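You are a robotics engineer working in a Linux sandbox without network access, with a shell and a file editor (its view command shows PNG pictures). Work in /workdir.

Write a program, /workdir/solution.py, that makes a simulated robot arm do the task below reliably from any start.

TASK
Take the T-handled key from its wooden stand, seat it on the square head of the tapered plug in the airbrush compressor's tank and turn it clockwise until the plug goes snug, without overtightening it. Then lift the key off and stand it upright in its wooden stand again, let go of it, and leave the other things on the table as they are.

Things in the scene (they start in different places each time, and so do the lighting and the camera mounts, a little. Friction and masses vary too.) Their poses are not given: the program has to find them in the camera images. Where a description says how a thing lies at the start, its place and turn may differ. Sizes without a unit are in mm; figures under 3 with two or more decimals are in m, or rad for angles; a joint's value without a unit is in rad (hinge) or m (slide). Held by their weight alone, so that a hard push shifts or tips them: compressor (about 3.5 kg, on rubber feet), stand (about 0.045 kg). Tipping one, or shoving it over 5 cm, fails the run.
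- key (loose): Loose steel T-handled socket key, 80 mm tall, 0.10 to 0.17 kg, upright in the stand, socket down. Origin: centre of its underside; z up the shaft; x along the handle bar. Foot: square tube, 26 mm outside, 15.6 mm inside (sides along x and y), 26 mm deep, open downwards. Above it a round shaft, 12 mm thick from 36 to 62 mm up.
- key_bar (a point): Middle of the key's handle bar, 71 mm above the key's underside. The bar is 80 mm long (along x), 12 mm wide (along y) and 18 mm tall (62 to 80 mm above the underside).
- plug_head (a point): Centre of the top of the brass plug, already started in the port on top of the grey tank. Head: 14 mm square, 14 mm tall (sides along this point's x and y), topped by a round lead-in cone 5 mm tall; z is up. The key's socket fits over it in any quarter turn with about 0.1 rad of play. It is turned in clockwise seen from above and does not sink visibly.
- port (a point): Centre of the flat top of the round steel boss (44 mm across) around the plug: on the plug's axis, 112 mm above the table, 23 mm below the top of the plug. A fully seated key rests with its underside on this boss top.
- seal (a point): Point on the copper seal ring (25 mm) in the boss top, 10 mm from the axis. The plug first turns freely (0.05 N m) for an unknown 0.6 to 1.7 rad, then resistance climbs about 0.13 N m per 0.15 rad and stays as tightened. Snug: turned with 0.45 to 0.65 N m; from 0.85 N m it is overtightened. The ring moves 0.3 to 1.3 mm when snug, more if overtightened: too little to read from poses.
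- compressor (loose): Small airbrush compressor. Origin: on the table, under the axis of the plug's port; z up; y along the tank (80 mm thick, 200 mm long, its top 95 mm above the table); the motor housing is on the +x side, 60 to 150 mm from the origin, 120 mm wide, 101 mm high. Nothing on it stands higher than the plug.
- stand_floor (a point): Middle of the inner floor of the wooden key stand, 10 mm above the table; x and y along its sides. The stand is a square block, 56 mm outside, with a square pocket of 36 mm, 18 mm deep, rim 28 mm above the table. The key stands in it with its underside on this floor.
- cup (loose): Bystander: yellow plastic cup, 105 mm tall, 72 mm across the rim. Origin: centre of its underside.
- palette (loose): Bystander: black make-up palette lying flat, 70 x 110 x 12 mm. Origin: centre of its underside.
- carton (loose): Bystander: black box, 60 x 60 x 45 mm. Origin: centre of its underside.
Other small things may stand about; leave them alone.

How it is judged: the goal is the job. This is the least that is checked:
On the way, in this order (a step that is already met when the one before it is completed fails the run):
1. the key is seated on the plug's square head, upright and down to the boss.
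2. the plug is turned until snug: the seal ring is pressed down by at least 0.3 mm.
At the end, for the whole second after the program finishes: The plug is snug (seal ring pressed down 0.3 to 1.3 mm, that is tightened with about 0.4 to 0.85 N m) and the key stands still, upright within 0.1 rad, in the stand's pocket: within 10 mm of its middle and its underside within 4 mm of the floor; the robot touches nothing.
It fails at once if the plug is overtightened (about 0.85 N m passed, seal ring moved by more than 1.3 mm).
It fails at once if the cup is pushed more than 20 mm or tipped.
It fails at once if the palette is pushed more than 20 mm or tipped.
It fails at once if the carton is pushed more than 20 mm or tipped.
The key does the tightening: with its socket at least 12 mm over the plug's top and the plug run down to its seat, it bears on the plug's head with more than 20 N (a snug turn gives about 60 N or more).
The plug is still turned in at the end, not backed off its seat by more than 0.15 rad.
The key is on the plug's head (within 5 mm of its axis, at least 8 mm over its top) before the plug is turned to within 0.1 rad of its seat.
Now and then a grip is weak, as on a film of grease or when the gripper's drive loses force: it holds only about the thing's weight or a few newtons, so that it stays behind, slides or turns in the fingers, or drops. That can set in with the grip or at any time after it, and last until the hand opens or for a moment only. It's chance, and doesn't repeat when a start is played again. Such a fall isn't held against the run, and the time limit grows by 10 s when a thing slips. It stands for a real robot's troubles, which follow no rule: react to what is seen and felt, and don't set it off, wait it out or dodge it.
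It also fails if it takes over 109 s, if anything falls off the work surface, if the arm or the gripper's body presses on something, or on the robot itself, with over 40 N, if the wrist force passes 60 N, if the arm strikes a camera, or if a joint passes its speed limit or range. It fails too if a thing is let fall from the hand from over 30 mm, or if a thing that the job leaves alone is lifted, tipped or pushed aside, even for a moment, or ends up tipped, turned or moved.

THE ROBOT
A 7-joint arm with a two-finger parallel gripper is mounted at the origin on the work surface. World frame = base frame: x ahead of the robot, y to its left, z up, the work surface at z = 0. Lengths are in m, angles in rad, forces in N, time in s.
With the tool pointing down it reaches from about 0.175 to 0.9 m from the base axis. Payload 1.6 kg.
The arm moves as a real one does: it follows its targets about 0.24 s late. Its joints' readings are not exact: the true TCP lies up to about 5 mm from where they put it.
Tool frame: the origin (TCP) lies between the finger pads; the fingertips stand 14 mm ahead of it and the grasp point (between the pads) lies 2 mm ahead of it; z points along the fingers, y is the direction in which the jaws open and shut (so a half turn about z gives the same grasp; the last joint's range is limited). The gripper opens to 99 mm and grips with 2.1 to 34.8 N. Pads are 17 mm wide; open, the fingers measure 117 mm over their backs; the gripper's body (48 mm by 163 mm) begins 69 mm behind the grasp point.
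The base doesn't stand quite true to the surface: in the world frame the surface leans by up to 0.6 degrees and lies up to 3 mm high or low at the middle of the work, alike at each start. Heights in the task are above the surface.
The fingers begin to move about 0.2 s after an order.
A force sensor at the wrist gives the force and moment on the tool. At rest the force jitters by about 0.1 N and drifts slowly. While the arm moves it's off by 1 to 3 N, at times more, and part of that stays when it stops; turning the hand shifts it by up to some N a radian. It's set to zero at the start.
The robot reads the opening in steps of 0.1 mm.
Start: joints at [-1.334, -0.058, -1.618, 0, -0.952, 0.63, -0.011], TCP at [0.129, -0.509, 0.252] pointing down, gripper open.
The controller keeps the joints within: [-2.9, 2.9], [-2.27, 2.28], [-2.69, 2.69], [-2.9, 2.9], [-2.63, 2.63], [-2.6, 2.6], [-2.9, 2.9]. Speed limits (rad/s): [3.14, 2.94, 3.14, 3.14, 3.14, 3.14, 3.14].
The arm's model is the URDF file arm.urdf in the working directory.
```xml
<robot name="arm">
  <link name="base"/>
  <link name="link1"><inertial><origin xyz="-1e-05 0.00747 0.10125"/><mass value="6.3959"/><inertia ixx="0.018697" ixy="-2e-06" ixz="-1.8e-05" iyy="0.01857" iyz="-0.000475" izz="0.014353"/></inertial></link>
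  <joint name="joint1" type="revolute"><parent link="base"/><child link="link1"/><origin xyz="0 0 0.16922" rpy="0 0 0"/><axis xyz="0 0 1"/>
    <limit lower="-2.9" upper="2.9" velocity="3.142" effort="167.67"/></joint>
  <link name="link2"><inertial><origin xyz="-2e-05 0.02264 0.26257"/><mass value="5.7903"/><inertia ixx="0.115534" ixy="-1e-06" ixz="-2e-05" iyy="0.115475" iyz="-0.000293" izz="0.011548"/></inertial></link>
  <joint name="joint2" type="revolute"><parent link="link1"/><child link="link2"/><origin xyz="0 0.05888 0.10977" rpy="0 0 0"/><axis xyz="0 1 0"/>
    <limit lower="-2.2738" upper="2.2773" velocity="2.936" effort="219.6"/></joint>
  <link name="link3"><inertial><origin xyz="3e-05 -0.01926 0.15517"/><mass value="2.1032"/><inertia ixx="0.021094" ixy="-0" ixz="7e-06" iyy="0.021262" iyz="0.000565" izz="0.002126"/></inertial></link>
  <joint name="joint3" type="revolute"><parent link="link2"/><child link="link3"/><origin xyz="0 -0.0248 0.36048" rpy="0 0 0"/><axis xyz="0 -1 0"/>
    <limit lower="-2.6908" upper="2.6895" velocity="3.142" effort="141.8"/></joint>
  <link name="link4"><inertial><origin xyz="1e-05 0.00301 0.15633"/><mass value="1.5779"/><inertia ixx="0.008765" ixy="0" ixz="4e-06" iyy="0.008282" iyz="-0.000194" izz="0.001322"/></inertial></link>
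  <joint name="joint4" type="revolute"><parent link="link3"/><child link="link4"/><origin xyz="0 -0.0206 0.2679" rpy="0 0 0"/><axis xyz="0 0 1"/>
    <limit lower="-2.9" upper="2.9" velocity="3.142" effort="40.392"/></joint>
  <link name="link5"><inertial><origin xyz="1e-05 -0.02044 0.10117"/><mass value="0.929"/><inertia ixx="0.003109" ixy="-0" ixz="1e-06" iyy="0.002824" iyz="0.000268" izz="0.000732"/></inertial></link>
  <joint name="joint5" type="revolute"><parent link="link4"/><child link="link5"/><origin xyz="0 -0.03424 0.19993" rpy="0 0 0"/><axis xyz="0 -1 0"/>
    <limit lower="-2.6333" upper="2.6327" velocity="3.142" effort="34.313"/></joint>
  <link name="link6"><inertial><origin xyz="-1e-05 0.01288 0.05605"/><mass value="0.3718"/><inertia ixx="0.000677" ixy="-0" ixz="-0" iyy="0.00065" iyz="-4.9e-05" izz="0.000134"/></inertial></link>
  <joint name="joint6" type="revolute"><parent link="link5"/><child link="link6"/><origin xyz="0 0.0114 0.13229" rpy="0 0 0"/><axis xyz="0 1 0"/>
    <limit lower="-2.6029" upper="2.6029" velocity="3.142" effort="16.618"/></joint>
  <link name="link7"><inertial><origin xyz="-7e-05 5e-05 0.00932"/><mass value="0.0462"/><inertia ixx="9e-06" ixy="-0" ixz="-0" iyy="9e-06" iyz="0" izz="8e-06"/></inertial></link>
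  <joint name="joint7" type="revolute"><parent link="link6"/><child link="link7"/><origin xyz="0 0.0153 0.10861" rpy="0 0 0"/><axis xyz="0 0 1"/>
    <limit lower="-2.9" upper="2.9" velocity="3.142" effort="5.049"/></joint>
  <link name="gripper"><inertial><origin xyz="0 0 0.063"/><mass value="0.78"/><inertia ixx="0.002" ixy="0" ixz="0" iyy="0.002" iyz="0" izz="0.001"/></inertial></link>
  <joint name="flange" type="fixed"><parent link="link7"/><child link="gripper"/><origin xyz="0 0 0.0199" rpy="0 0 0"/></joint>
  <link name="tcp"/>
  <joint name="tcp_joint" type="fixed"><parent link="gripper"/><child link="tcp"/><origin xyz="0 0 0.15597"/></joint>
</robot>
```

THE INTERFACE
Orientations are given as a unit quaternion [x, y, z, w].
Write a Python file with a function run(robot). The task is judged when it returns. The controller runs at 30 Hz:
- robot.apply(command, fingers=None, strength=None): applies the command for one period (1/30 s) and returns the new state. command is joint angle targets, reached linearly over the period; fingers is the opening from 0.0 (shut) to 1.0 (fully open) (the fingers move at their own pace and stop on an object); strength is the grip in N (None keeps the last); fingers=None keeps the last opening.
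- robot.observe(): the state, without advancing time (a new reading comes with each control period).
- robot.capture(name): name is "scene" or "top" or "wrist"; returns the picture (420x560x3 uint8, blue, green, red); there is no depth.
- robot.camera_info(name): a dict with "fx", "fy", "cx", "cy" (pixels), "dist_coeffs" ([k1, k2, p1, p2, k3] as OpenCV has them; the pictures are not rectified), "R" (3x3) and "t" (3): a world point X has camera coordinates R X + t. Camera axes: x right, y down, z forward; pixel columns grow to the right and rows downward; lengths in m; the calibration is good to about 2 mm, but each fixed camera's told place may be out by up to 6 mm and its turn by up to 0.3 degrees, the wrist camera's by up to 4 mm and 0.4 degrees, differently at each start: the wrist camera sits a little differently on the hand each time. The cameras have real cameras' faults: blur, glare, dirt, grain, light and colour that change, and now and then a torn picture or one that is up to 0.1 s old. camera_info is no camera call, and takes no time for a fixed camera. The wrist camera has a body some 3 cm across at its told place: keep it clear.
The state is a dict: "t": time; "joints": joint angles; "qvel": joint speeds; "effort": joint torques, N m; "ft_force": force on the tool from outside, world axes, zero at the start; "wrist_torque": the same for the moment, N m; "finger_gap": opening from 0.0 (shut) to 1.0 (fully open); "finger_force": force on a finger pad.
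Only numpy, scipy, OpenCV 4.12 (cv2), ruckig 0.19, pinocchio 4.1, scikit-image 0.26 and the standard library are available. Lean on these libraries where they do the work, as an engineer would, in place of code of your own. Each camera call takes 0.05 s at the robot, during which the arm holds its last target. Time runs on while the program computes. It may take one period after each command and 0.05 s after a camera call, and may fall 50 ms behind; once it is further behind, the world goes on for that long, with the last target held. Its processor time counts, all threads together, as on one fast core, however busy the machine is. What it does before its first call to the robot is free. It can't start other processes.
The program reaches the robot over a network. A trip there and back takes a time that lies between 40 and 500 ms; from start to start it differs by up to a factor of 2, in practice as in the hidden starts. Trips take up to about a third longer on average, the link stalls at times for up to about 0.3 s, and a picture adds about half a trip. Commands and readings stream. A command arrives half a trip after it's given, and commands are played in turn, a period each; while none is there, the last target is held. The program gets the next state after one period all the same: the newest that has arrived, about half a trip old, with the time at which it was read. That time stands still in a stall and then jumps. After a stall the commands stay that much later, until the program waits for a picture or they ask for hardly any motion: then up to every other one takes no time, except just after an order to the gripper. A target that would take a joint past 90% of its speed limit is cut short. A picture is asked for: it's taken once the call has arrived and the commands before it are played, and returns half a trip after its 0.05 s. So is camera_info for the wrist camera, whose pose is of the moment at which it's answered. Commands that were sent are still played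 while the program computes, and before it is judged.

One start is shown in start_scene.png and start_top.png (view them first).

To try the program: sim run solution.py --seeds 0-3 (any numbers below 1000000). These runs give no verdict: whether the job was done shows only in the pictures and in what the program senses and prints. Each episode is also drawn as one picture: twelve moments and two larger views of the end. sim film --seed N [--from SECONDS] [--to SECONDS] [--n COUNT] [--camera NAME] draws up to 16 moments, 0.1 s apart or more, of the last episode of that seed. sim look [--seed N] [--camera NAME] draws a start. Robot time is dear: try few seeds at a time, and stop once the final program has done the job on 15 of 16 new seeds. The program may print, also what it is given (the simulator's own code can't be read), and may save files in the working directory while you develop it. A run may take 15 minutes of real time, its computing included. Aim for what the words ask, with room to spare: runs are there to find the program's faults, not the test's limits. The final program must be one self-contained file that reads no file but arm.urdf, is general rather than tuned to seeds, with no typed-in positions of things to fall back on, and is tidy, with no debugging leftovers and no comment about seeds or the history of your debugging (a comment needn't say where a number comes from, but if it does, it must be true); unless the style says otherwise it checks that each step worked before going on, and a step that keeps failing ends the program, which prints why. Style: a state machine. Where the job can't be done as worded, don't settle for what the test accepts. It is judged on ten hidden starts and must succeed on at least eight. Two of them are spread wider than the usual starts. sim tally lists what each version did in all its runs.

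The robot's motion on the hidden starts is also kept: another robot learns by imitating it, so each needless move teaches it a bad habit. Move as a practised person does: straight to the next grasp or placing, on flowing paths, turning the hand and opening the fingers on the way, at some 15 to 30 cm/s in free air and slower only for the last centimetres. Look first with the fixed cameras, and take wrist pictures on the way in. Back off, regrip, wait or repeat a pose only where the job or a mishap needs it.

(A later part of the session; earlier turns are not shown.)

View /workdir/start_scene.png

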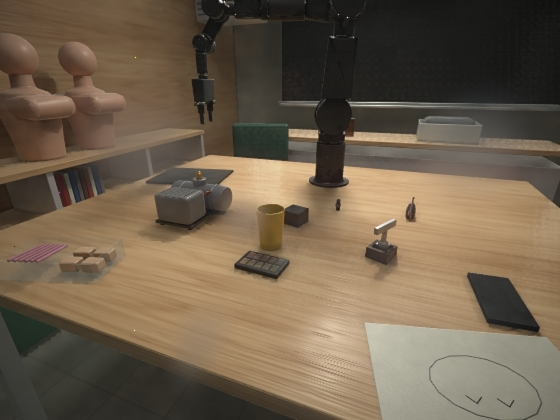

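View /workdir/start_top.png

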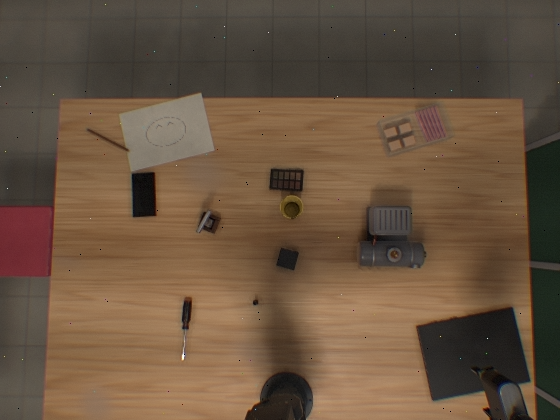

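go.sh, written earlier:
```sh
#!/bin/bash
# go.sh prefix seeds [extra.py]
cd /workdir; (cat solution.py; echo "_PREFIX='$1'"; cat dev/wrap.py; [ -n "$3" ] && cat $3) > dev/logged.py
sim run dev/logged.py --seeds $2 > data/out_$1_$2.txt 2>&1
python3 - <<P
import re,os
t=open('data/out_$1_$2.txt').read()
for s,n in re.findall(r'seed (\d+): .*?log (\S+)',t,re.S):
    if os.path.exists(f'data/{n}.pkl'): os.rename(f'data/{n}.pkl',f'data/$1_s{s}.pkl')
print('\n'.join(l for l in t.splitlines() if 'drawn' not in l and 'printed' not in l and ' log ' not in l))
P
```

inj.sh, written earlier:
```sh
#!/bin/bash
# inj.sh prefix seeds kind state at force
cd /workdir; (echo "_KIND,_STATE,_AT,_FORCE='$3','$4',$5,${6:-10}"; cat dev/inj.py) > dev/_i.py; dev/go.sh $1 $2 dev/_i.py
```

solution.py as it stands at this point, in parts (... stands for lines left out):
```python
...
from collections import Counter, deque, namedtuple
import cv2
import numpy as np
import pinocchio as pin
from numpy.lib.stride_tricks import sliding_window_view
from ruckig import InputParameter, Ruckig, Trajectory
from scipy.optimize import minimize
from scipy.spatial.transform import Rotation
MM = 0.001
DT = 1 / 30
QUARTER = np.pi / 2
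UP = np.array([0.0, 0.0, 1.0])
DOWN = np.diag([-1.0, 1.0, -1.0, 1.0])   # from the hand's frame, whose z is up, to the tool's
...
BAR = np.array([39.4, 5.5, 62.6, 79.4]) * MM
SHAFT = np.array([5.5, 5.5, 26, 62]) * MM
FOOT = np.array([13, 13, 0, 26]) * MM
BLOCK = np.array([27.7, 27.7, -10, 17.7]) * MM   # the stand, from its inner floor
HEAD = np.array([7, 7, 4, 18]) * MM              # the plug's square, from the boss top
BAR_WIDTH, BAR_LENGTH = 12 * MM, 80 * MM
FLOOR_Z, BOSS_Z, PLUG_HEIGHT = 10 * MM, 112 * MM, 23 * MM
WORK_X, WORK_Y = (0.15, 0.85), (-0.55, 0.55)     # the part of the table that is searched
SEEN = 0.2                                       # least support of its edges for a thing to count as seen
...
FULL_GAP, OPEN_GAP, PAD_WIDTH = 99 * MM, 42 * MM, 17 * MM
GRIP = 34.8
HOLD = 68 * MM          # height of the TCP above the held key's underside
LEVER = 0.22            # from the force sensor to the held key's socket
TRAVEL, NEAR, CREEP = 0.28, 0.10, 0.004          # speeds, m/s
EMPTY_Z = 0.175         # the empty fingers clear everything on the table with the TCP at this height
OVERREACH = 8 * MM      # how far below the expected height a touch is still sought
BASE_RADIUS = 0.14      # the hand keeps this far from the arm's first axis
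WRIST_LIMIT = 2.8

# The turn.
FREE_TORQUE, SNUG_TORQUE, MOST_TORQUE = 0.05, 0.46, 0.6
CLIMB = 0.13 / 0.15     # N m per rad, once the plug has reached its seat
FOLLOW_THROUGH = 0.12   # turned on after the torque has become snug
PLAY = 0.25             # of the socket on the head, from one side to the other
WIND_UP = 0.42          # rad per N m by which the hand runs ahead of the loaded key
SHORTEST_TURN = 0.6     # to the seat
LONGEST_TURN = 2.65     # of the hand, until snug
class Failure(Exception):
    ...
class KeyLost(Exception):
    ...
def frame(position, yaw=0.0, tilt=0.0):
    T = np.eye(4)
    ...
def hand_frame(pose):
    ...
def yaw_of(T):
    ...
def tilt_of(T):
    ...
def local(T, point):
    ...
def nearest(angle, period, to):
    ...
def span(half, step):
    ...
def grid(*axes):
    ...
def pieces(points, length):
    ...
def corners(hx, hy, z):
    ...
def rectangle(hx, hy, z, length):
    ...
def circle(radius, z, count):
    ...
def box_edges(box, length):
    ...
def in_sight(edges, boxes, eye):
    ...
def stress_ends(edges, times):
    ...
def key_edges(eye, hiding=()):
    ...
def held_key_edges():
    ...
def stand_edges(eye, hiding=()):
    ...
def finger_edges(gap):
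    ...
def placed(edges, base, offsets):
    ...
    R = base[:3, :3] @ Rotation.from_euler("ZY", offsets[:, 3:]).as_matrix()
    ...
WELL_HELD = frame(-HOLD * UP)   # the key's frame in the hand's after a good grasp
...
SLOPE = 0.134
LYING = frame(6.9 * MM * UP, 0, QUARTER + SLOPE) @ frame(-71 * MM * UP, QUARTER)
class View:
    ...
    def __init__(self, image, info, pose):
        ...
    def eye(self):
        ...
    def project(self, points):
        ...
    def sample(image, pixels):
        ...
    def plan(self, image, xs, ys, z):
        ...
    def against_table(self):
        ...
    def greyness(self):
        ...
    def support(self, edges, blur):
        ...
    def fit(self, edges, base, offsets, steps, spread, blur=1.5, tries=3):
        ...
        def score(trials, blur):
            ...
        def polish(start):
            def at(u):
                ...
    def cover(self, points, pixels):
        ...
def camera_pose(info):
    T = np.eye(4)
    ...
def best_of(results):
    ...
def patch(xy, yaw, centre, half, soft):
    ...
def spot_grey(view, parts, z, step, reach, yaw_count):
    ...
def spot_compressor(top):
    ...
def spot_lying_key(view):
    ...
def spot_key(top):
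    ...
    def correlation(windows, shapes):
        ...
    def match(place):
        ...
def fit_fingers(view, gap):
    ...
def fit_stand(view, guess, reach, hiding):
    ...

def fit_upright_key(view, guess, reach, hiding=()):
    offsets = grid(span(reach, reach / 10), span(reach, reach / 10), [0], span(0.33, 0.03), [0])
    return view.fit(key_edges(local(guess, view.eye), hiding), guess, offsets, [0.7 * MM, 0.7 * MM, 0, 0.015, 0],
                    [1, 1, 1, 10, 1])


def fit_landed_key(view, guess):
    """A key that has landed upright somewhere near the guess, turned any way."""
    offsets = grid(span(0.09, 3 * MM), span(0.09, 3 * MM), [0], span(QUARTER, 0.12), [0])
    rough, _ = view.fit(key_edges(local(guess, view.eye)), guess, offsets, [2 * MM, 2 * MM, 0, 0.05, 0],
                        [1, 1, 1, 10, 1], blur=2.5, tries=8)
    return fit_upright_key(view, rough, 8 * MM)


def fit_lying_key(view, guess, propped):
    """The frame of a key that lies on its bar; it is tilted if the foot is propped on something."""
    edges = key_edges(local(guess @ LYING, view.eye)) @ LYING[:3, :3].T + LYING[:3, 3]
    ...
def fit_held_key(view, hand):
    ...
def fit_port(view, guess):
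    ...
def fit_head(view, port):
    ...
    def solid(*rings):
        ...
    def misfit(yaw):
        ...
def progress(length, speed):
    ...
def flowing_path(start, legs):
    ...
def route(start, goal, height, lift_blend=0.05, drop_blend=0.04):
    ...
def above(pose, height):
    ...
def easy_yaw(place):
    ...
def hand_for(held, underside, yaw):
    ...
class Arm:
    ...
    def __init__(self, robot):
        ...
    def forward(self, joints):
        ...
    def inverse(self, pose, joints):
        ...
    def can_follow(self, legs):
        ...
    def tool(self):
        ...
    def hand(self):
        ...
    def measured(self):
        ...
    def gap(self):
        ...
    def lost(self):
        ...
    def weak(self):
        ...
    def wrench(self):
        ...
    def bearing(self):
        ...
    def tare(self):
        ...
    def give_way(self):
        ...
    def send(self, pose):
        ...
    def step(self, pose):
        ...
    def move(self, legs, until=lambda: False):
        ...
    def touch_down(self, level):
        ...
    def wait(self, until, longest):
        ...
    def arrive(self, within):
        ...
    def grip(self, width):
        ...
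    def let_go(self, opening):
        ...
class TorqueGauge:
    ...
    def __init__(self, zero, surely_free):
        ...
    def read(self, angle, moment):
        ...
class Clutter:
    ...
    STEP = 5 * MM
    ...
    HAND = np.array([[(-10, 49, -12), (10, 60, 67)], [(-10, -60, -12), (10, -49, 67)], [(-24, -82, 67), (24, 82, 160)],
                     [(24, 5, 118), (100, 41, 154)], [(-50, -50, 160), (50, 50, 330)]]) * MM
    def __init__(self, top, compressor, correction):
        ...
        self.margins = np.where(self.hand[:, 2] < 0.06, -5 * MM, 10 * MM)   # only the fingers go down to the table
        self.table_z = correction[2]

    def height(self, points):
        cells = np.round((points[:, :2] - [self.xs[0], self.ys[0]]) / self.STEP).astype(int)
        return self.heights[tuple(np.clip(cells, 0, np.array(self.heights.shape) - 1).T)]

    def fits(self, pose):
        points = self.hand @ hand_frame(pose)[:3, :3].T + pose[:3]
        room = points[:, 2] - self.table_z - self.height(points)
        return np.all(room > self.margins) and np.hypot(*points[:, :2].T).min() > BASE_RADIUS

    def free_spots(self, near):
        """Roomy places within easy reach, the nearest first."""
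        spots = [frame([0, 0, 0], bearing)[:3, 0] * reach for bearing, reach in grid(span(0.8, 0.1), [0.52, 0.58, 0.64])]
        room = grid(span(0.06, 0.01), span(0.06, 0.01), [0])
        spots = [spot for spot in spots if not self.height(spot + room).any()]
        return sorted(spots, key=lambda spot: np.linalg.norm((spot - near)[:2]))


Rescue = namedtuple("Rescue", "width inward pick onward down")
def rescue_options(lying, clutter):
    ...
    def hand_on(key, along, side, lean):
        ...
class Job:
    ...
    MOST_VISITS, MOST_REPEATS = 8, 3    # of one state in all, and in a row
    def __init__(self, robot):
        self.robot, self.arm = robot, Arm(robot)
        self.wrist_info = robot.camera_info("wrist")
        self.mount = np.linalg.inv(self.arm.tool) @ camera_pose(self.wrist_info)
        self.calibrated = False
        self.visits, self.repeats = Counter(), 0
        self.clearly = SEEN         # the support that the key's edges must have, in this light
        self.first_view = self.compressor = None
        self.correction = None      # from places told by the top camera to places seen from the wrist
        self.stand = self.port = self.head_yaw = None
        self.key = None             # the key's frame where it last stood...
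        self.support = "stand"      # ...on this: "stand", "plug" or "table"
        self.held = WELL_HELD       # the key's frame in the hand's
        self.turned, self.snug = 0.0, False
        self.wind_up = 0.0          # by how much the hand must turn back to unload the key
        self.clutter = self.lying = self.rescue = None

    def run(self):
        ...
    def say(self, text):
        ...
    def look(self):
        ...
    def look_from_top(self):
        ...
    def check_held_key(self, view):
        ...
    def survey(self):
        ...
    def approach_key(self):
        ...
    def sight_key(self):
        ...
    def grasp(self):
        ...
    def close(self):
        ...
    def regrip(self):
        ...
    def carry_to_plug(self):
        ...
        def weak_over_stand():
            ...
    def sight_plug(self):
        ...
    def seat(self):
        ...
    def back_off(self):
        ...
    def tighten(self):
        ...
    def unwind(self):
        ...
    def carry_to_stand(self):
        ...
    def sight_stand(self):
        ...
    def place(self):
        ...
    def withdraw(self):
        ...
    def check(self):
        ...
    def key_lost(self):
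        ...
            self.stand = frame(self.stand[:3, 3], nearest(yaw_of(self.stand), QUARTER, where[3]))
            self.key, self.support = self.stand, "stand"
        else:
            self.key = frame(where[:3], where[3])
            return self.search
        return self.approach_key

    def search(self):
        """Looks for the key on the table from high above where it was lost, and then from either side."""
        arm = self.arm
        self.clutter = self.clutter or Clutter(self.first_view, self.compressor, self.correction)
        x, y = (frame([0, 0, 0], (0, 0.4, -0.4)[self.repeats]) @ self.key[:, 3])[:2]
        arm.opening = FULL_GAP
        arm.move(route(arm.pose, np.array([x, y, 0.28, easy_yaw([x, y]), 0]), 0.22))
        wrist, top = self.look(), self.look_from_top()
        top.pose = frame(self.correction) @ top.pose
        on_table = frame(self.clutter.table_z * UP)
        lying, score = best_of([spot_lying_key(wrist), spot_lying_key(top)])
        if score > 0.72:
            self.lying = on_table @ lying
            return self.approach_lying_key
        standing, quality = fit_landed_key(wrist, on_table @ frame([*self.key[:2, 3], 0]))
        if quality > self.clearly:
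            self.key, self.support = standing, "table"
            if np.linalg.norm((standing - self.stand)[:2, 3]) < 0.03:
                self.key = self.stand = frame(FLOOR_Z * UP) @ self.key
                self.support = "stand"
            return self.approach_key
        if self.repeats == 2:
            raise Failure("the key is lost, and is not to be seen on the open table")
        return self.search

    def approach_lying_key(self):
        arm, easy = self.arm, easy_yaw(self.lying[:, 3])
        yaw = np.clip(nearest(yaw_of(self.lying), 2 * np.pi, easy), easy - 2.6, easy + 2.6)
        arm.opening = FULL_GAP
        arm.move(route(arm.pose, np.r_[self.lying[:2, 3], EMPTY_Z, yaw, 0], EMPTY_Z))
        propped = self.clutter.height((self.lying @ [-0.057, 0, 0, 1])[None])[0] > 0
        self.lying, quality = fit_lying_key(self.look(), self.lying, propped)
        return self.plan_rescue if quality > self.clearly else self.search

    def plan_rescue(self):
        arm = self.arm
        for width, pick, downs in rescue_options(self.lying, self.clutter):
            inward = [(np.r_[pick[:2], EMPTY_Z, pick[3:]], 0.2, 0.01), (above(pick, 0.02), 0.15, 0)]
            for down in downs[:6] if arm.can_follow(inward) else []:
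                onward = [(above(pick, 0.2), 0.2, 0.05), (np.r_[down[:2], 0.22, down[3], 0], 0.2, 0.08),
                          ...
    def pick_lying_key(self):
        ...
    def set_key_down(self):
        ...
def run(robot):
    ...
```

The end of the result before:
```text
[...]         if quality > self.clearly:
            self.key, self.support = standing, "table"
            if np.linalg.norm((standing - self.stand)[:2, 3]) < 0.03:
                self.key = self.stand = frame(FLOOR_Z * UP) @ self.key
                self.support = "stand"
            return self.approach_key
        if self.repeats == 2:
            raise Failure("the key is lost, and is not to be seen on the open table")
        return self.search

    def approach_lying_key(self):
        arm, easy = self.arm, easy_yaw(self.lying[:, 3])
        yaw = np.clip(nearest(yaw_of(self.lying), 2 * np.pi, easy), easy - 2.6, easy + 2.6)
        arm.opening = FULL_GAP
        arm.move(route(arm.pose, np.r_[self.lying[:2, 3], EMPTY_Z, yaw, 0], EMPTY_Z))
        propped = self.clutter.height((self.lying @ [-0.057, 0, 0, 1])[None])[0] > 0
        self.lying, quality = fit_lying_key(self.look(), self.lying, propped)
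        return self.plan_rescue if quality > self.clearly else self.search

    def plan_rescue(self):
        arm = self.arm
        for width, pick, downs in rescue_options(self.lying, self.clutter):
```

```bash
cd /workdir && sed -n 1098,1142p solution.py; cat dev/t7.py; cat dev/inj.sh dev/go.sh; ls data | head -100; sim tally
```

```text
    def plan_rescue(self):
        arm = self.arm
        for width, pick, downs in rescue_options(self.lying, self.clutter):
            inward = [(np.r_[pick[:2], EMPTY_Z, pick[3:]], 0.2, 0.01), (above(pick, 0.02), 0.15, 0)]
            for down in downs[:6] if arm.can_follow(inward) else []:
                onward = [(above(pick, 0.2), 0.2, 0.05), (np.r_[down[:2], 0.22, down[3], 0], 0.2, 0.08),
                          (np.r_[down[:2], 0.2, down[3:]], 0.2, 0.03), (above(down, 0.02), 0.15, 0)]
                if arm.can_follow(inward + onward + [(down, NEAR, 0)]):
                    self.rescue = Rescue(width, inward, pick, onward, down)
                    return self.pick_lying_key
        raise Failure("the dropped key lies where the hand cannot take it without touching other things")

    def pick_lying_key(self):
        arm, rescue = self.arm, self.rescue
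        arm.opening = min(rescue.width + 0.03, FULL_GAP)
        arm.move(rescue.inward)
        arm.arrive(10 * MM)
        reached = arm.touch_down(rescue.pick[2]) < 6 * MM
        arm.move([(above(arm.pose, MM), NEAR, 0)])
        if reached and arm.grip(rescue.width):
            return self.set_key_down
        arm.let_go(FULL_GAP)
        return self.search

    def set_key_down(self):
        arm, rescue = self.arm, self.rescue
        arm.move(rescue.onward)
        arm.arrive(10 * MM)
        arm.touch_down(rescue.down[2])
        moved = hand_frame(rescue.down) @ np.linalg.inv(hand_frame(rescue.pick)) @ self.lying
        arm.let_go(min(rescue.width + 0.03, FULL_GAP))
        arm.move([(above(arm.pose, 0.1), 0.2, 0)])
        if rescue.width == BAR_LENGTH:
            self.key, self.support = moved @ LYING, "table"
            return self.approach_key
        self.lying = moved
        return self.approach_lying_key


def run(robot):
    cv2.setNumThreads(1)
    try:
        Job(robot).run()
    except Failure as failure:
        print(f"Stopped: {failure}.")
import sys; sys.path.insert(0,'.')
from solution import *
import pickle,glob,time
cv2.setNumThreads(1)
np.set_printoptions(precision=3,suppress=True)
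for f in sorted(glob.glob('data/[fi]_s*')):
    D=pickle.load(open(f,'rb'))
    for p in [p for p in D['pics'] if p['name'] in('search','find_lost_key') and p['cam']=='wrist'][:3]:
        t0=time.time(); v=View(p['im'],D['wrist_info'],p['T']@p['vars']['mount']); k,s=fit_landed_key(v,frame([*p['vars']['key'][:2,3],p['vars']['stand'][2,3]-.01])); print(f,p['vars']['key'][:2,3],k[:2,3],'%.2f'%s,time.time()-t0)
#!/bin/bash
# inj.sh prefix seeds kind state at force
cd /workdir; (echo "_KIND,_STATE,_AT,_FORCE='$3','$4',$5,${6:-10}"; cat dev/inj.py) > dev/_i.py; dev/go.sh $1 $2 dev/_i.py
#!/bin/bash
# go.sh prefix seeds [extra.py]
cd /workdir; (cat solution.py; echo "_PREFIX='$1'"; cat dev/wrap.py; [ -n "$3" ] && cat $3) > dev/logged.py
sim run dev/logged.py --seeds $2 > data/out_$1_$2.txt 2>&1
python3 - <<P
import re,os
t=open('data/out_$1_$2.txt').read()
for s,n in re.findall(r'seed (\d+): .*?log (\S+)',t,re.S):
    if os.path.exists(f'data/{n}.pkl'): os.rename(f'data/{n}.pkl',f'data/$1_s{s}.pkl')
print('\n'.join(l for l in t.splitlines() if 'drawn' not in l and 'printed' not in l and ' log ' not in l))
P
a_s5.pkl
a_s6.pkl
a_s7.pkl
a_s8.pkl
b_s10.pkl
b_s11.pkl
b_s12.pkl
b_s13.pkl
b_s14.pkl
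b_s15.pkl
b_s16.pkl
b_s17.pkl
b_s18.pkl
b_s19.pkl
b_s20.pkl
b_s9.pkl
c_s21.pkl
c_s22.pkl
c_s23.pkl
c_s24.pkl
c_s25.pkl
c_s26.pkl
c_s27.pkl
c_s28.pkl
c_s29.pkl
c_s30.pkl
d1_444_569.pkl
d1_501_545.pkl
d1_504_521.pkl
d2_435_575.pkl
d2_543_473.pkl
e_s17.pkl
e_s18.pkl
f_s31.pkl
f_s32.pkl
f_s33.pkl
g_s34.pkl
g_s35.pkl
h_s36.pkl
i_s37.pkl
i_s38.pkl
look
m.png
m0.png
m1.png
m2.png
out_a_5-8.txt
out_b_9-20.txt
out_c_21-30.txt
out_e_17-18.txt
out_f_31-33.txt
out_g_34-35.txt
out_h_36-36.txt
out_i_37-38.txt
p0.png
p1.png
probe_1799213392.000.pkl
probe_1799213392.329.pkl
s12.png
s17.png
s18.png
version 1, dev/probe.py: 2 runs, on seeds 0-1; peak wrist force 0 N, highest fall 0 mm, largest shift of a thing to be left alone 0 mm
version 2, dev/d1.py: 3 runs, on seeds 0-2; peak wrist force 2 N, highest fall 0 mm, largest shift of a thing to be left alone 0 mm
version 3, dev/d2.py: 2 runs, on seeds 3-4; peak wrist force 11 N, highest fall 0 mm, largest shift of a thing to be left alone 0 mm
version 4, dev/logged.py: 4 runs, on seeds 5-8; peak wrist force 28 N, highest fall 0 mm, largest shift of a thing to be left alone 0 mm
version 5, dev/logged.py: 12 runs, on seeds 9-20; peak wrist force 15 N, highest fall 0 mm, largest shift of a thing to be left alone 0 mm
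version 6, dev/logged.py: 10 runs, on seeds 21-30; peak wrist force 2 N, highest fall 114 mm, largest shift of a thing to be left alone 0 mm
version 7, dev/logged.py: 2 runs, on seeds 17-18; peak wrist force 14 N, highest fall 0 mm, largest shift of a thing to be left alone 0 mm
version 8, dev/logged.py: 3 runs, on seeds 31-33; peak wrist force 22 N, highest fall 125 mm, largest shift of a thing to be left alone 69 mm
version 9, dev/logged.py: 2 runs, on seeds 34-35; peak wrist force 12 N, highest fall 0 mm, largest shift of a thing to be left alone 0 mm
version 10, dev/logged.py: 1 runs, on seeds 36; peak wrist force 10 N, highest fall 0 mm, largest shift of a thing to be left alone 0 mm
version 11, dev/logged.py: 2 runs, on seeds 37-38; peak wrist force 16 N, highest fall 112 mm, largest shift of a thing to be left alone 0 mm
The program as it stands hasn't run.
```

```bash
cd /workdir && cat dev/wrap.py dev/inj.py dev/t5.py
```

```text

# ---- dev wrapper
import pickle as _pk, time as _tm
_real_run = run
_LOG = dict(log=[], pics=[], said=[], tag='')
_job = []
_init = Job.__init__
def _i(self, robot):
    _job.append(self); _init(self, robot)
Job.__init__ = _i
_say = Job.say
def _s(self, text):
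    if not text.startswith(' ') and ' ' not in text: _LOG['tag'] = text
    _LOG['said'].append((self.arm.state['t'], text)); _say(self, text)
Job.say = _s
class _R:
    def __init__(s, r): s.r = r
    def observe(s): return s.r.observe()
    def camera_info(s, n):
        i = s.r.camera_info(n); _LOG[n + '_info'] = i; return i
    def capture(s, n):
        im = s.r.capture(n); j = _job[0]; st = s.r.observe()
        _LOG['pics'].append(dict(cam=n, name=_LOG['tag'], im=im, T=j.arm.forward(st['joints']), state=st, vars={k: np.array(v) for k, v in vars(j).items() if isinstance(v, np.ndarray)})); return im
    def apply(s, q, f=None, g=None):
        st = s.r.apply(q, f, g); a = _job[0].arm
        _LOG['log'].append(dict(st, goal=a.pose.copy(), cmd=np.array(q), tag=_LOG['tag'], tcp=a.forward(st['joints']), opening=f)); return st
def run(robot):
    name = '%s_%d' % (_PREFIX, int(abs(robot.camera_info('top')['t'][0]) * 1e7) % 100000)
    print('log', name)
    try:
        _real_run(_R(robot))
    finally:
        _pk.dump(_LOG, open('/workdir/data/%s.pkl' % name, 'wb'))
def _trace(name):
    f = globals()[name]
    def g(*a, **k):
        r = f(*a, **k); x = r[0]
        if np.ndim(x) == 2: x = '%s yaw %.2f tilt %.3f' % (np.round(x[:3, 3] * 1000, 1).tolist(), yaw_of(x), tilt_of(x))
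        elif np.ndim(x) == 1: x = np.round(x * 1000, 1).tolist()
        print('           ', name, x, '%.2f' % r[1]); return r
    globals()[name] = g
for _n in [n for n in list(globals()) if n.startswith(('fit_', 'spot_')) and n != 'spot_grey']: _trace(_n)
_td = Arm.touch_down
def _td2(s, l):
    r = _td(s, l); print('            touch %.1f' % (r * 1000)); return r
Arm.touch_down = _td2
_ap = _R.apply
_inj = dict(n=0, done=False)
def _apply(s, q, f=None, g=None):
    if not _inj['done'] and (_LOG['tag'] == _STATE or _inj['n'] >= _AT):
        _inj['n'] += 1
        if _inj['n'] == _AT: print('INJECT', _KIND, _STATE, _AT)
        if _inj['n'] >= _AT:
            if _KIND == 'drop':
                f = 0.135; _inj['done'] = _inj['n'] > _AT + 5
            elif _KIND == 'weak':
                if f > 0.15: _inj['done'] = True
                else: g = _FORCE
    return _ap(s, q, f, g)
_R.apply = _apply
import sys; sys.path.insert(0,'.'); sys.path.insert(0,'dev')
from solution import *
import pickle,glob,time
np.set_printoptions(precision=2,suppress=True); T=[]
rng=np.random.default_rng(0); ok=n=0
for f in sorted(glob.glob('data/c_s*')):
    D=pickle.load(open(f,'rb')); w,t=D['pics'][-2:]
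    class R:
        def observe(s): return w['state']
        def camera_info(s,n): return D[n+'_info']
    j=Job(R()); j.first_view=View(D['pics'][0]['im'],D['top_info'],camera_pose(D['top_info'])); j.compressor=spot_compressor(j.first_view)[0]
    j.correction=(w['vars']['stand']-spot_key(j.first_view)[0])[:3,3]
    c=Clutter(j.first_view,j.compressor,j.correction); im=cv2.cvtColor((c.heights*2000).astype(np.uint8),cv2.COLOR_GRAY2BGR)
    P=lambda p:(int((p[1]-c.ys[0])/c.STEP),int((p[0]-c.xs[0])/c.STEP))
    for s in c.free_spots(np.zeros(3)): cv2.circle(im,P(s),1,(0,255,0),-1)
    a,b=spot_lying_key(View(w['im'],D['wrist_info'],w['T']@w['vars']['mount'])),spot_lying_key(View(t['im'],D['top_info'],camera_pose(D['top_info'])))
    L,s=best_of([a,(frame(j.correction)@b[0],b[1])]); cases=[L] if s>0.72 else []
    while len(cases)<5:
        p=np.array([rng.uniform(.35,.65),rng.uniform(-.35,.35),0])
        if not c.height(p+grid(span(.04,.01),span(.04,.01),[0])).any(): cases.append(frame(p,rng.uniform(-np.pi,np.pi)))
    q0,p0=j.arm.joints,j.arm.pose
    for i,L in enumerate(cases):
        L[2,3]=-0.007; j.lying=L; e=easy_yaw(L[:,3]); j.arm.joints,j.arm.pose=q0,p0
        for p in flowing_path(p0,route(p0,np.r_[L[:2,3],EMPTY_Z,np.clip(nearest(yaw_of(L),2*np.pi,e),e-2.6,e+2.6),0],EMPTY_Z)): j.arm.joints=j.arm.inverse(p,j.arm.joints)
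        j.arm.pose=p; t0=time.time(); n+=1
        try: j.plan_rescue(); r=(j.rescue.width,j.rescue.pick,j.rescue.down); ok+=1
        except Failure: r=None
        print(f,'real' if i==0 and s>0.72 else '',L[:2,3],'%.2f'%yaw_of(L),r,'%.2f'%(time.time()-t0))
        cv2.arrowedLine(im,P((L@[-.07,0,0,1])),P(L[:,3]),(255,200,0) if r else (0,0,255),1)
    T.append(cv2.resize(im[::-1,::-1],None,fx=1.5,fy=1.5,interpolation=0))
print(ok,n); T+=[T[0]*0]*2
cv2.imwrite('data/m0.png',np.vstack([np.hstack(T[i:i+4]) for i in range(0,len(T),4)]))
```

```bash
cd /workdir && python3 - <<'P'
s=open('solution.py').read()
s=s.replace('''def fit_landed_key(view, guess):
    """A key that has landed upright somewhere near the guess, turned any way."""
    offsets = grid(span(0.09, 3 * MM), span(0.09, 3 * MM), [0], span(QUARTER, 0.12), [0])
    rough, _ = view.fit(key_edges(local(guess, view.eye)), guess, offsets, [2 * MM, 2 * MM, 0, 0.05, 0],
                        [1, 1, 1, 10, 1], blur=2.5, tries=8)
''','''def fit_landed_key(view, places):
    """A key that has landed upright on one of the places, turned any way."""
    middle, yaws = frame(places.mean(0)), span(QUARTER, 0.12)
    offsets = np.c_[np.repeat(local(middle, places), len(yaws), 0), np.tile(grid(yaws, [0]), (len(places), 1))]
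    rough, _ = view.fit(key_edges(local(middle, view.eye)), middle, offsets, [2 * MM, 2 * MM, 0, 0.05, 0],
                        [1, 1, 1, 10, 1], blur=2.5, tries=8)
''')
s=s.replace('''        standing, quality = fit_landed_key(wrist, on_table @ frame([*self.key[:2, 3], 0]))
        if quality > self.clearly:
            self.key, self.support = standing, "table"
            if np.linalg.norm((standing - self.stand)[:2, 3]) < 0.03:
''','''        places = grid(span(0.09, 3 * MM), span(0.09, 3 * MM), [0]) + [*self.key[:2, 3], self.clutter.table_z]
        by_stand = np.linalg.norm(places[:, :2] - self.stand[:2, 3], axis=1) < 0.02
        places = places[by_stand | self.clutter.is_open(places)]
        standing, quality = fit_landed_key(wrist, places) if len(places) else (None, 0.0)
        if quality > self.clearly:
            self.key, self.support = standing, "table"
            if np.linalg.norm((standing - self.stand)[:2, 3]) < 0.03:
''')
s=s.replace('''    def fits(self, pose):
        points = self.hand @''','''    def is_open(self, places, room=0.02):
        """For each place, whether the table is bare within `room` of it."""
        around = grid(span(room, 0.01), span(room, 0.01), [0])
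        return ~self.height((places[:, None] + around).reshape(-1, 3)).reshape(len(places), -1).any(1)

    def fits(self, pose):
        points = self.hand @''')
s=s.replace('''        spots = [frame([0, 0, 0], bearing)[:3, 0] * reach for bearing, reach in grid(span(0.8, 0.1), [0.52, 0.58, 0.64])]
        room = grid(span(0.06, 0.01), span(0.06, 0.01), [0])
        spots = [spot for spot in spots if not self.height(spot + room).any()]
        return sorted(spots, key=lambda spot: np.linalg.norm((spot - near)[:2]))
''','''        bearings, reaches = grid(span(0.8, 0.1), [0.52, 0.58, 0.64]).T
        spots = np.c_[reaches * np.cos(bearings), reaches * np.sin(bearings), np.zeros_like(reaches)]
        return sorted(spots[self.is_open(spots, 0.06)], key=lambda spot: np.linalg.norm((spot - near)[:2]))
''')
s=s.replace("def is_open(self, places, room=0.02):","def is_open(self, places, room):").replace("self.clutter.is_open(places)]","self.clutter.is_open(places, 0.02)]")
open('solution.py','w').write(s)
P
cat > dev/t7.py <<'P'
import sys; sys.path.insert(0,'.')
from solution import *
import pickle,glob,time
cv2.setNumThreads(1)
np.set_printoptions(precision=3,suppress=True); T=[]
for f in sorted(glob.glob('data/[cfi]_s*')):
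    D=pickle.load(open(f,'rb'))
    ps=[p for p in D['pics'] if p['name'] in('search','find_lost_key') and p['cam']=='wrist'][:3]
    if f.startswith('data/c'): ps=[D['pics'][-2]]
    first=View(D['pics'][0]['im'],D['top_info'],camera_pose(D['top_info'])); comp=spot_compressor(first)[0]
    for p in ps:
        V=p['vars']; corr=V['correction'] if 'correction' in V else (V['stand']-spot_key(first)[0])[:3,3]
        c=Clutter(first,comp,corr)
        t0=time.time(); v=View(p['im'],D['wrist_info'],p['T']@V['mount'])
        at=V['key'][:2,3] if not f.startswith('data/c') else p['T'][:2,3]
        places = grid(span(0.09, 3 * MM), span(0.09, 3 * MM), [0]) + [*at, c.table_z]
        by=np.linalg.norm(places[:, :2] - V['stand'][:2, 3], axis=1) < 0.02
        places=places[by|c.is_open(places,0.02)]
        if not len(places): print(f,'none'); continue
        k,s=fit_landed_key(v,places); print(f,len(places),at,k[:2,3],'%.2f'%s,'lying %.2f'%spot_lying_key(v)[1],'%.1f'%(time.time()-t0))
        im=p['im'].copy(); e=key_edges(local(k,v.eye))@k[:3,:3].T+k[:3,3]
        for a,b in v.project(e): cv2.line(im,tuple(map(int,a)),tuple(map(int,b)),(0,255,0),1)
        cv2.putText(im,'%s %.2f'%(f[5:10],s),(5,25),0,0.8,(0,0,255),2); T.append(cv2.resize(im,None,fx=.65,fy=.65,interpolation=cv2.INTER_AREA))
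T+=[T[0]*0]*(-len(T)%5)
cv2.imwrite('data/m0.png',np.vstack([np.hstack(T[i:i+5]) for i in range(0,len(T),5)]))
P
python3 dev/t7.py
```

```text
data/c_s21.pkl 779 [ 0.502 -0.191] [ 0.407 -0.253] 0.42 lying 0.53 0.7
data/c_s22.pkl 918 [0.531 0.293] [0.492 0.201] 0.35 lying 0.67 0.7
data/c_s23.pkl 228 [ 0.58  -0.201] [ 0.486 -0.267] 0.43 lying 0.84 0.4
data/c_s24.pkl 759 [0.439 0.265] [0.382 0.202] 0.23 lying 0.54 0.6
data/c_s25.pkl 820 [ 0.518 -0.331] [ 0.418 -0.391] 0.39 lying 0.86 0.5
data/c_s26.pkl 629 [ 0.513 -0.205] [ 0.402 -0.257] 0.36 lying 0.51 0.5
data/c_s27.pkl 518 [0.604 0.18 ] [0.517 0.131] 0.25 lying 0.90 0.4
data/c_s28.pkl 3220 [0.546 0.216] [0.559 0.312] 0.45 lying 0.60 1.2
data/c_s29.pkl 2525 [0.434 0.148] [0.437 0.201] 0.50 lying 0.61 1.1
data/c_s30.pkl 2468 [0.434 0.034] [0.342 0.038] 0.31 lying 0.57 1.2
data/f_s31.pkl 986 [ 0.507 -0.037] [ 0.44  -0.114] 0.29 lying 0.75 0.6
data/f_s32.pkl 2409 [ 0.438 -0.189] [ 0.431 -0.187] 0.34 lying 0.83 0.9
data/f_s32.pkl 3135 [ 0.429 -0.294] [ 0.338 -0.204] 0.26 lying 0.94 1.2
data/f_s33.pkl 690 [0.502 0.046] [0.501 0.063] 0.39 lying 0.67 0.4
data/f_s33.pkl 690 [0.502 0.046] [0.51  0.066] 0.35 lying 0.54 0.4
data/f_s33.pkl 690 [0.502 0.046] [0.407 0.072] 0.41 lying 0.60 0.5
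data/i_s37.pkl 2179 [ 0.543 -0.126] [ 0.492 -0.056] 0.36 lying 0.61 0.9
data/i_s37.pkl 2179 [ 0.543 -0.126] [ 0.466 -0.042] 0.33 lying 0.54 1.0
data/i_s37.pkl 2179 [ 0.543 -0.126] [ 0.477 -0.065] 0.39 lying 0.53 1.1
data/i_s38.pkl 436 [ 0.464 -0.28 ] [ 0.551 -0.174] 0.29 lying 0.90 0.4
```

View /workdir/data/m0.png

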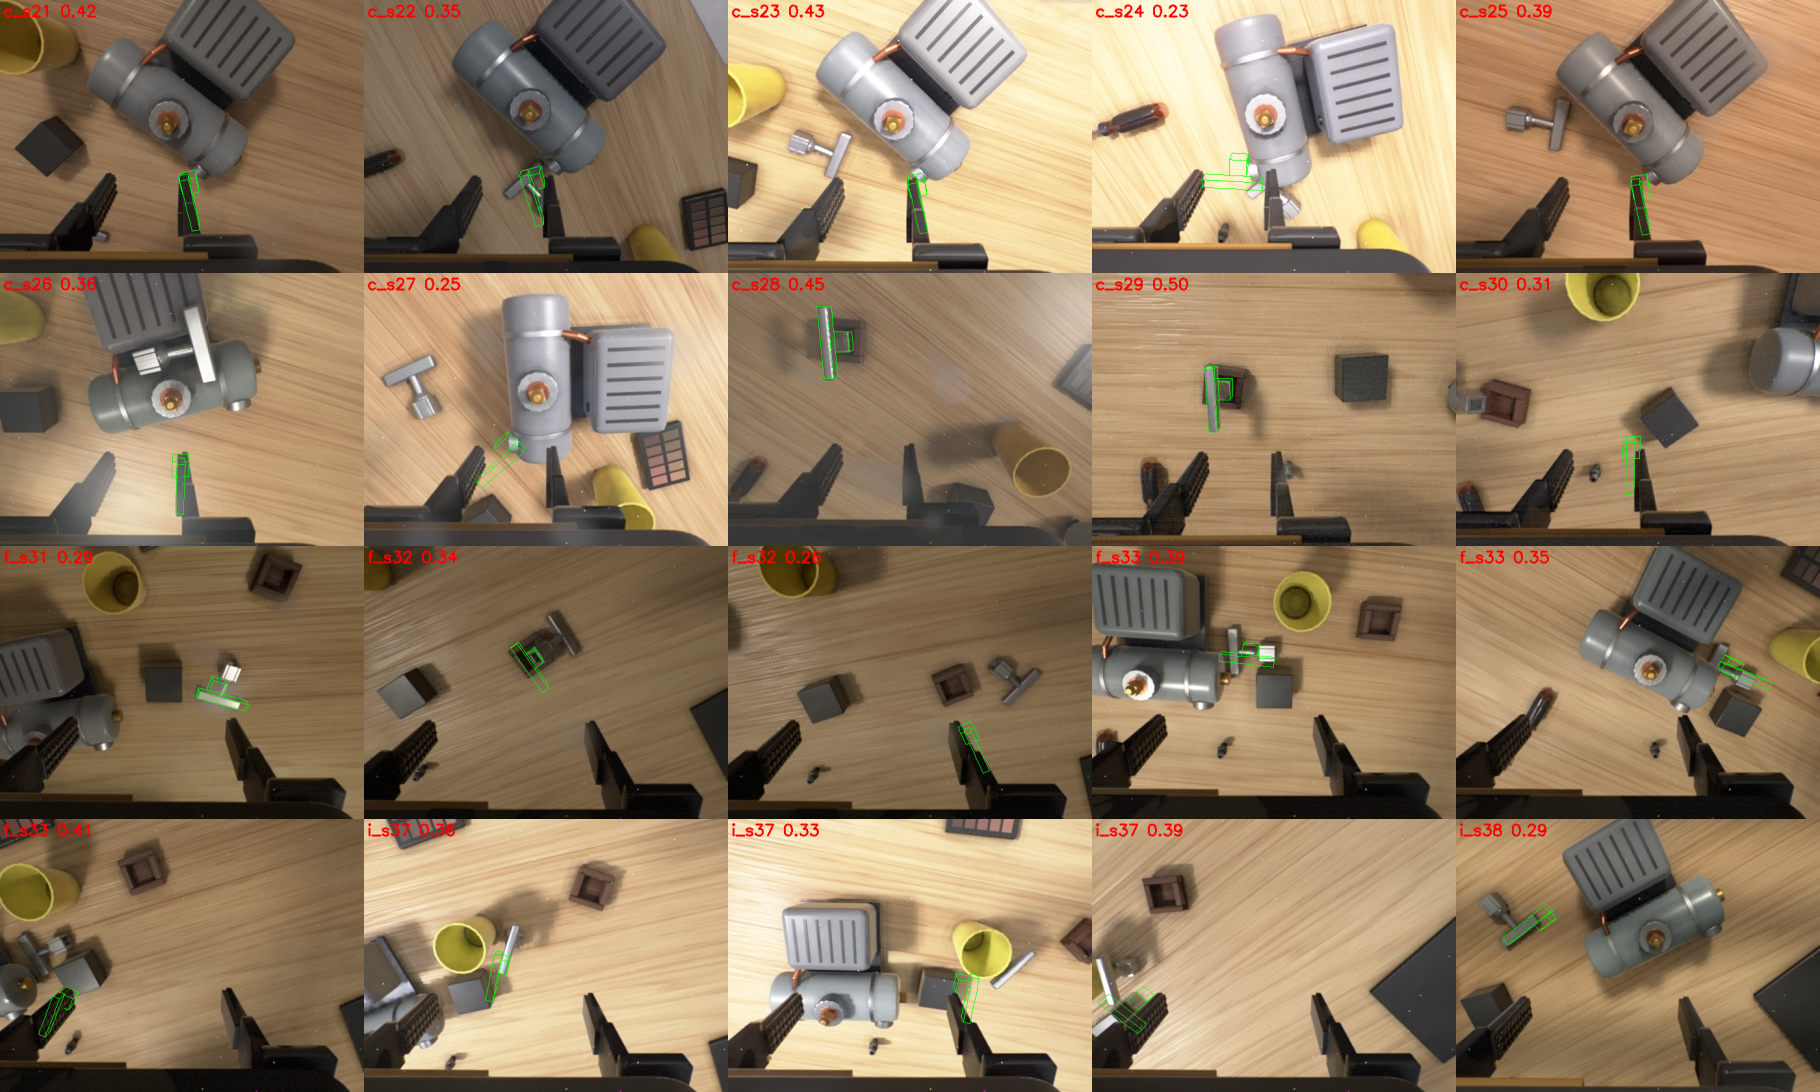

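```bash
cd /workdir && python3 - <<'P'
s=open('solution.py').read()
a=s.index("    def search(self):"); b=s.index("    def approach_lying_key(self):")
s=s[:a]+'''    def search(self):
        """Looks for a lying key from high above where it was lost, and then from either side."""
        arm = self.arm
        self.clutter = self.clutter or Clutter(self.first_view, self.compressor, self.correction)
        x, y = (frame([0, 0, 0], (0, 0.4, -0.4)[self.repeats]) @ self.key[:, 3])[:2]
        arm.opening = FULL_GAP
        arm.move(route(arm.pose, np.array([x, y, 0.28, easy_yaw([x, y]), 0]), 0.22))
        wrist, top = self.look(), self.look_from_top()
        top.pose = frame(self.correction) @ top.pose
        lying, score = best_of([spot_lying_key(wrist), spot_lying_key(top)])
        if score > 0.72:
            self.lying = frame(self.clutter.table_z * UP) @ lying
            return self.approach_lying_key
        if not self.repeats:
            self.overhead = wrist
        return self.search if self.repeats < 2 else self.search_upright

    def search_upright(self):
        """A key that lies nowhere may have landed on its foot, on bare table or in its stand."""
        view = self.overhead
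        places = grid(span(0.09, 3 * MM), span(0.09, 3 * MM), [0]) + [*self.key[:2, 3], self.clutter.table_z]
        bare = self.clutter.height(places) == 0
        in_stand = np.linalg.norm(places[:, :2] - self.stand[:2, 3], axis=1) < 0.02
        beyond_fingers = view.project(places + BAR[3] * UP)[:, 1] < FINGERTIP_ROW
        places = places[(bare | in_stand) & beyond_fingers]
        key, quality = fit_landed_key(view, places) if len(places) else (None, 0.0)
        if quality < self.clearly:
            raise Failure("the key is lost, and is not to be seen on the open table")
        self.key, self.support = key, "table"
        if np.linalg.norm((key - self.stand)[:2, 3]) < 0.03:
            self.key = self.stand = frame(FLOOR_Z * UP) @ key
            self.support = "stand"
        return self.approach_key

'''+s[b:]
s=s.replace("self.clutter = self.lying = self.rescue = None","self.clutter = self.overhead = self.lying = self.rescue = None")
s=s.replace("WRIST_LIMIT = 2.8\n","WRIST_LIMIT = 2.8       # of the last joint\nFINGERTIP_ROW = 260     # the hand fills the wrist picture from about this row down\n")
s=s.replace('''    def is_open(self, places, room):
        """For each place, whether the table is bare within `room` of it."""
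        around = grid(span(room, 0.01), span(room, 0.01), [0])
        return ~self.height((places[:, None] + around).reshape(-1, 3)).reshape(len(places), -1).any(1)

''','')
s=s.replace('''        return sorted(spots[self.is_open(spots, 0.06)], key=lambda spot: np.linalg.norm((spot - near)[:2]))
''','''        room = grid(span(0.06, 0.01), span(0.06, 0.01), [0])
        spots = [spot for spot in spots if not self.height(spot + room).any()]
        return sorted(spots, key=lambda spot: np.linalg.norm((spot - near)[:2]))
''')
open('solution.py','w').write(s)
t=open('dev/t7.py').read()
t=t.replace("places[by|c.is_open(places,0.02)]","places[(by|(c.height(places)==0))&(v.project(places+BAR[3]*UP)[:,1]<FINGERTIP_ROW)]")
open('dev/t7.py','w').write(t)
P
python3 dev/t7.py
```

```text
data/c_s21.pkl 699 [ 0.502 -0.191] [ 0.471 -0.21 ] 0.31 lying 0.53 0.5
data/c_s22.pkl 939 [0.531 0.293] [0.529 0.259] 0.24 lying 0.67 0.6
data/c_s23.pkl 525 [ 0.58  -0.201] [ 0.516 -0.144] 0.39 lying 0.84 0.5
data/c_s24.pkl 1035 [0.439 0.265] [0.516 0.333] 0.29 lying 0.54 0.6
data/c_s25.pkl 867 [ 0.518 -0.331] [ 0.499 -0.228] 0.32 lying 0.86 0.6
data/c_s26.pkl 435 [ 0.513 -0.205] [ 0.542 -0.153] 0.36 lying 0.51 0.4
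data/c_s27.pkl 895 [0.604 0.18 ] [0.499 0.279] 0.24 lying 0.90 0.5
data/c_s28.pkl 2987 [0.546 0.216] [0.559 0.312] 0.46 lying 0.60 1.3
data/c_s29.pkl 2520 [0.434 0.148] [0.437 0.201] 0.50 lying 0.61 1.2
data/c_s30.pkl 2528 [0.434 0.034] [0.421 0.002] 0.24 lying 0.57 1.0
data/f_s31.pkl 2236 [ 0.507 -0.037] [ 0.468 -0.14 ] 0.34 lying 0.75 1.1
data/f_s32.pkl 3074 [ 0.438 -0.189] [ 0.459 -0.207] 0.35 lying 0.83 1.1
data/f_s32.pkl 2534 [ 0.429 -0.294] [ 0.45  -0.272] 0.33 lying 0.94 1.2
data/f_s33.pkl 2252 [0.502 0.046] [0.498 0.039] 0.49 lying 0.67 1.0
data/f_s33.pkl 1891 [0.502 0.046] [0.488 0.063] 0.40 lying 0.54 0.8
data/f_s33.pkl 1998 [0.502 0.046] [0.506 0.045] 0.41 lying 0.60 1.1
data/i_s37.pkl 2920 [ 0.543 -0.126] [ 0.53 -0.09] 0.49 lying 0.61 1.2
data/i_s37.pkl 2059 [ 0.543 -0.126] [ 0.485 -0.035] 0.36 lying 0.54 1.2
data/i_s37.pkl 2324 [ 0.543 -0.126] [ 0.535 -0.091] 0.47 lying 0.53 1.3
data/i_s38.pkl 886 [ 0.464 -0.28 ] [ 0.42  -0.315] 0.32 lying 0.90 0.5
```

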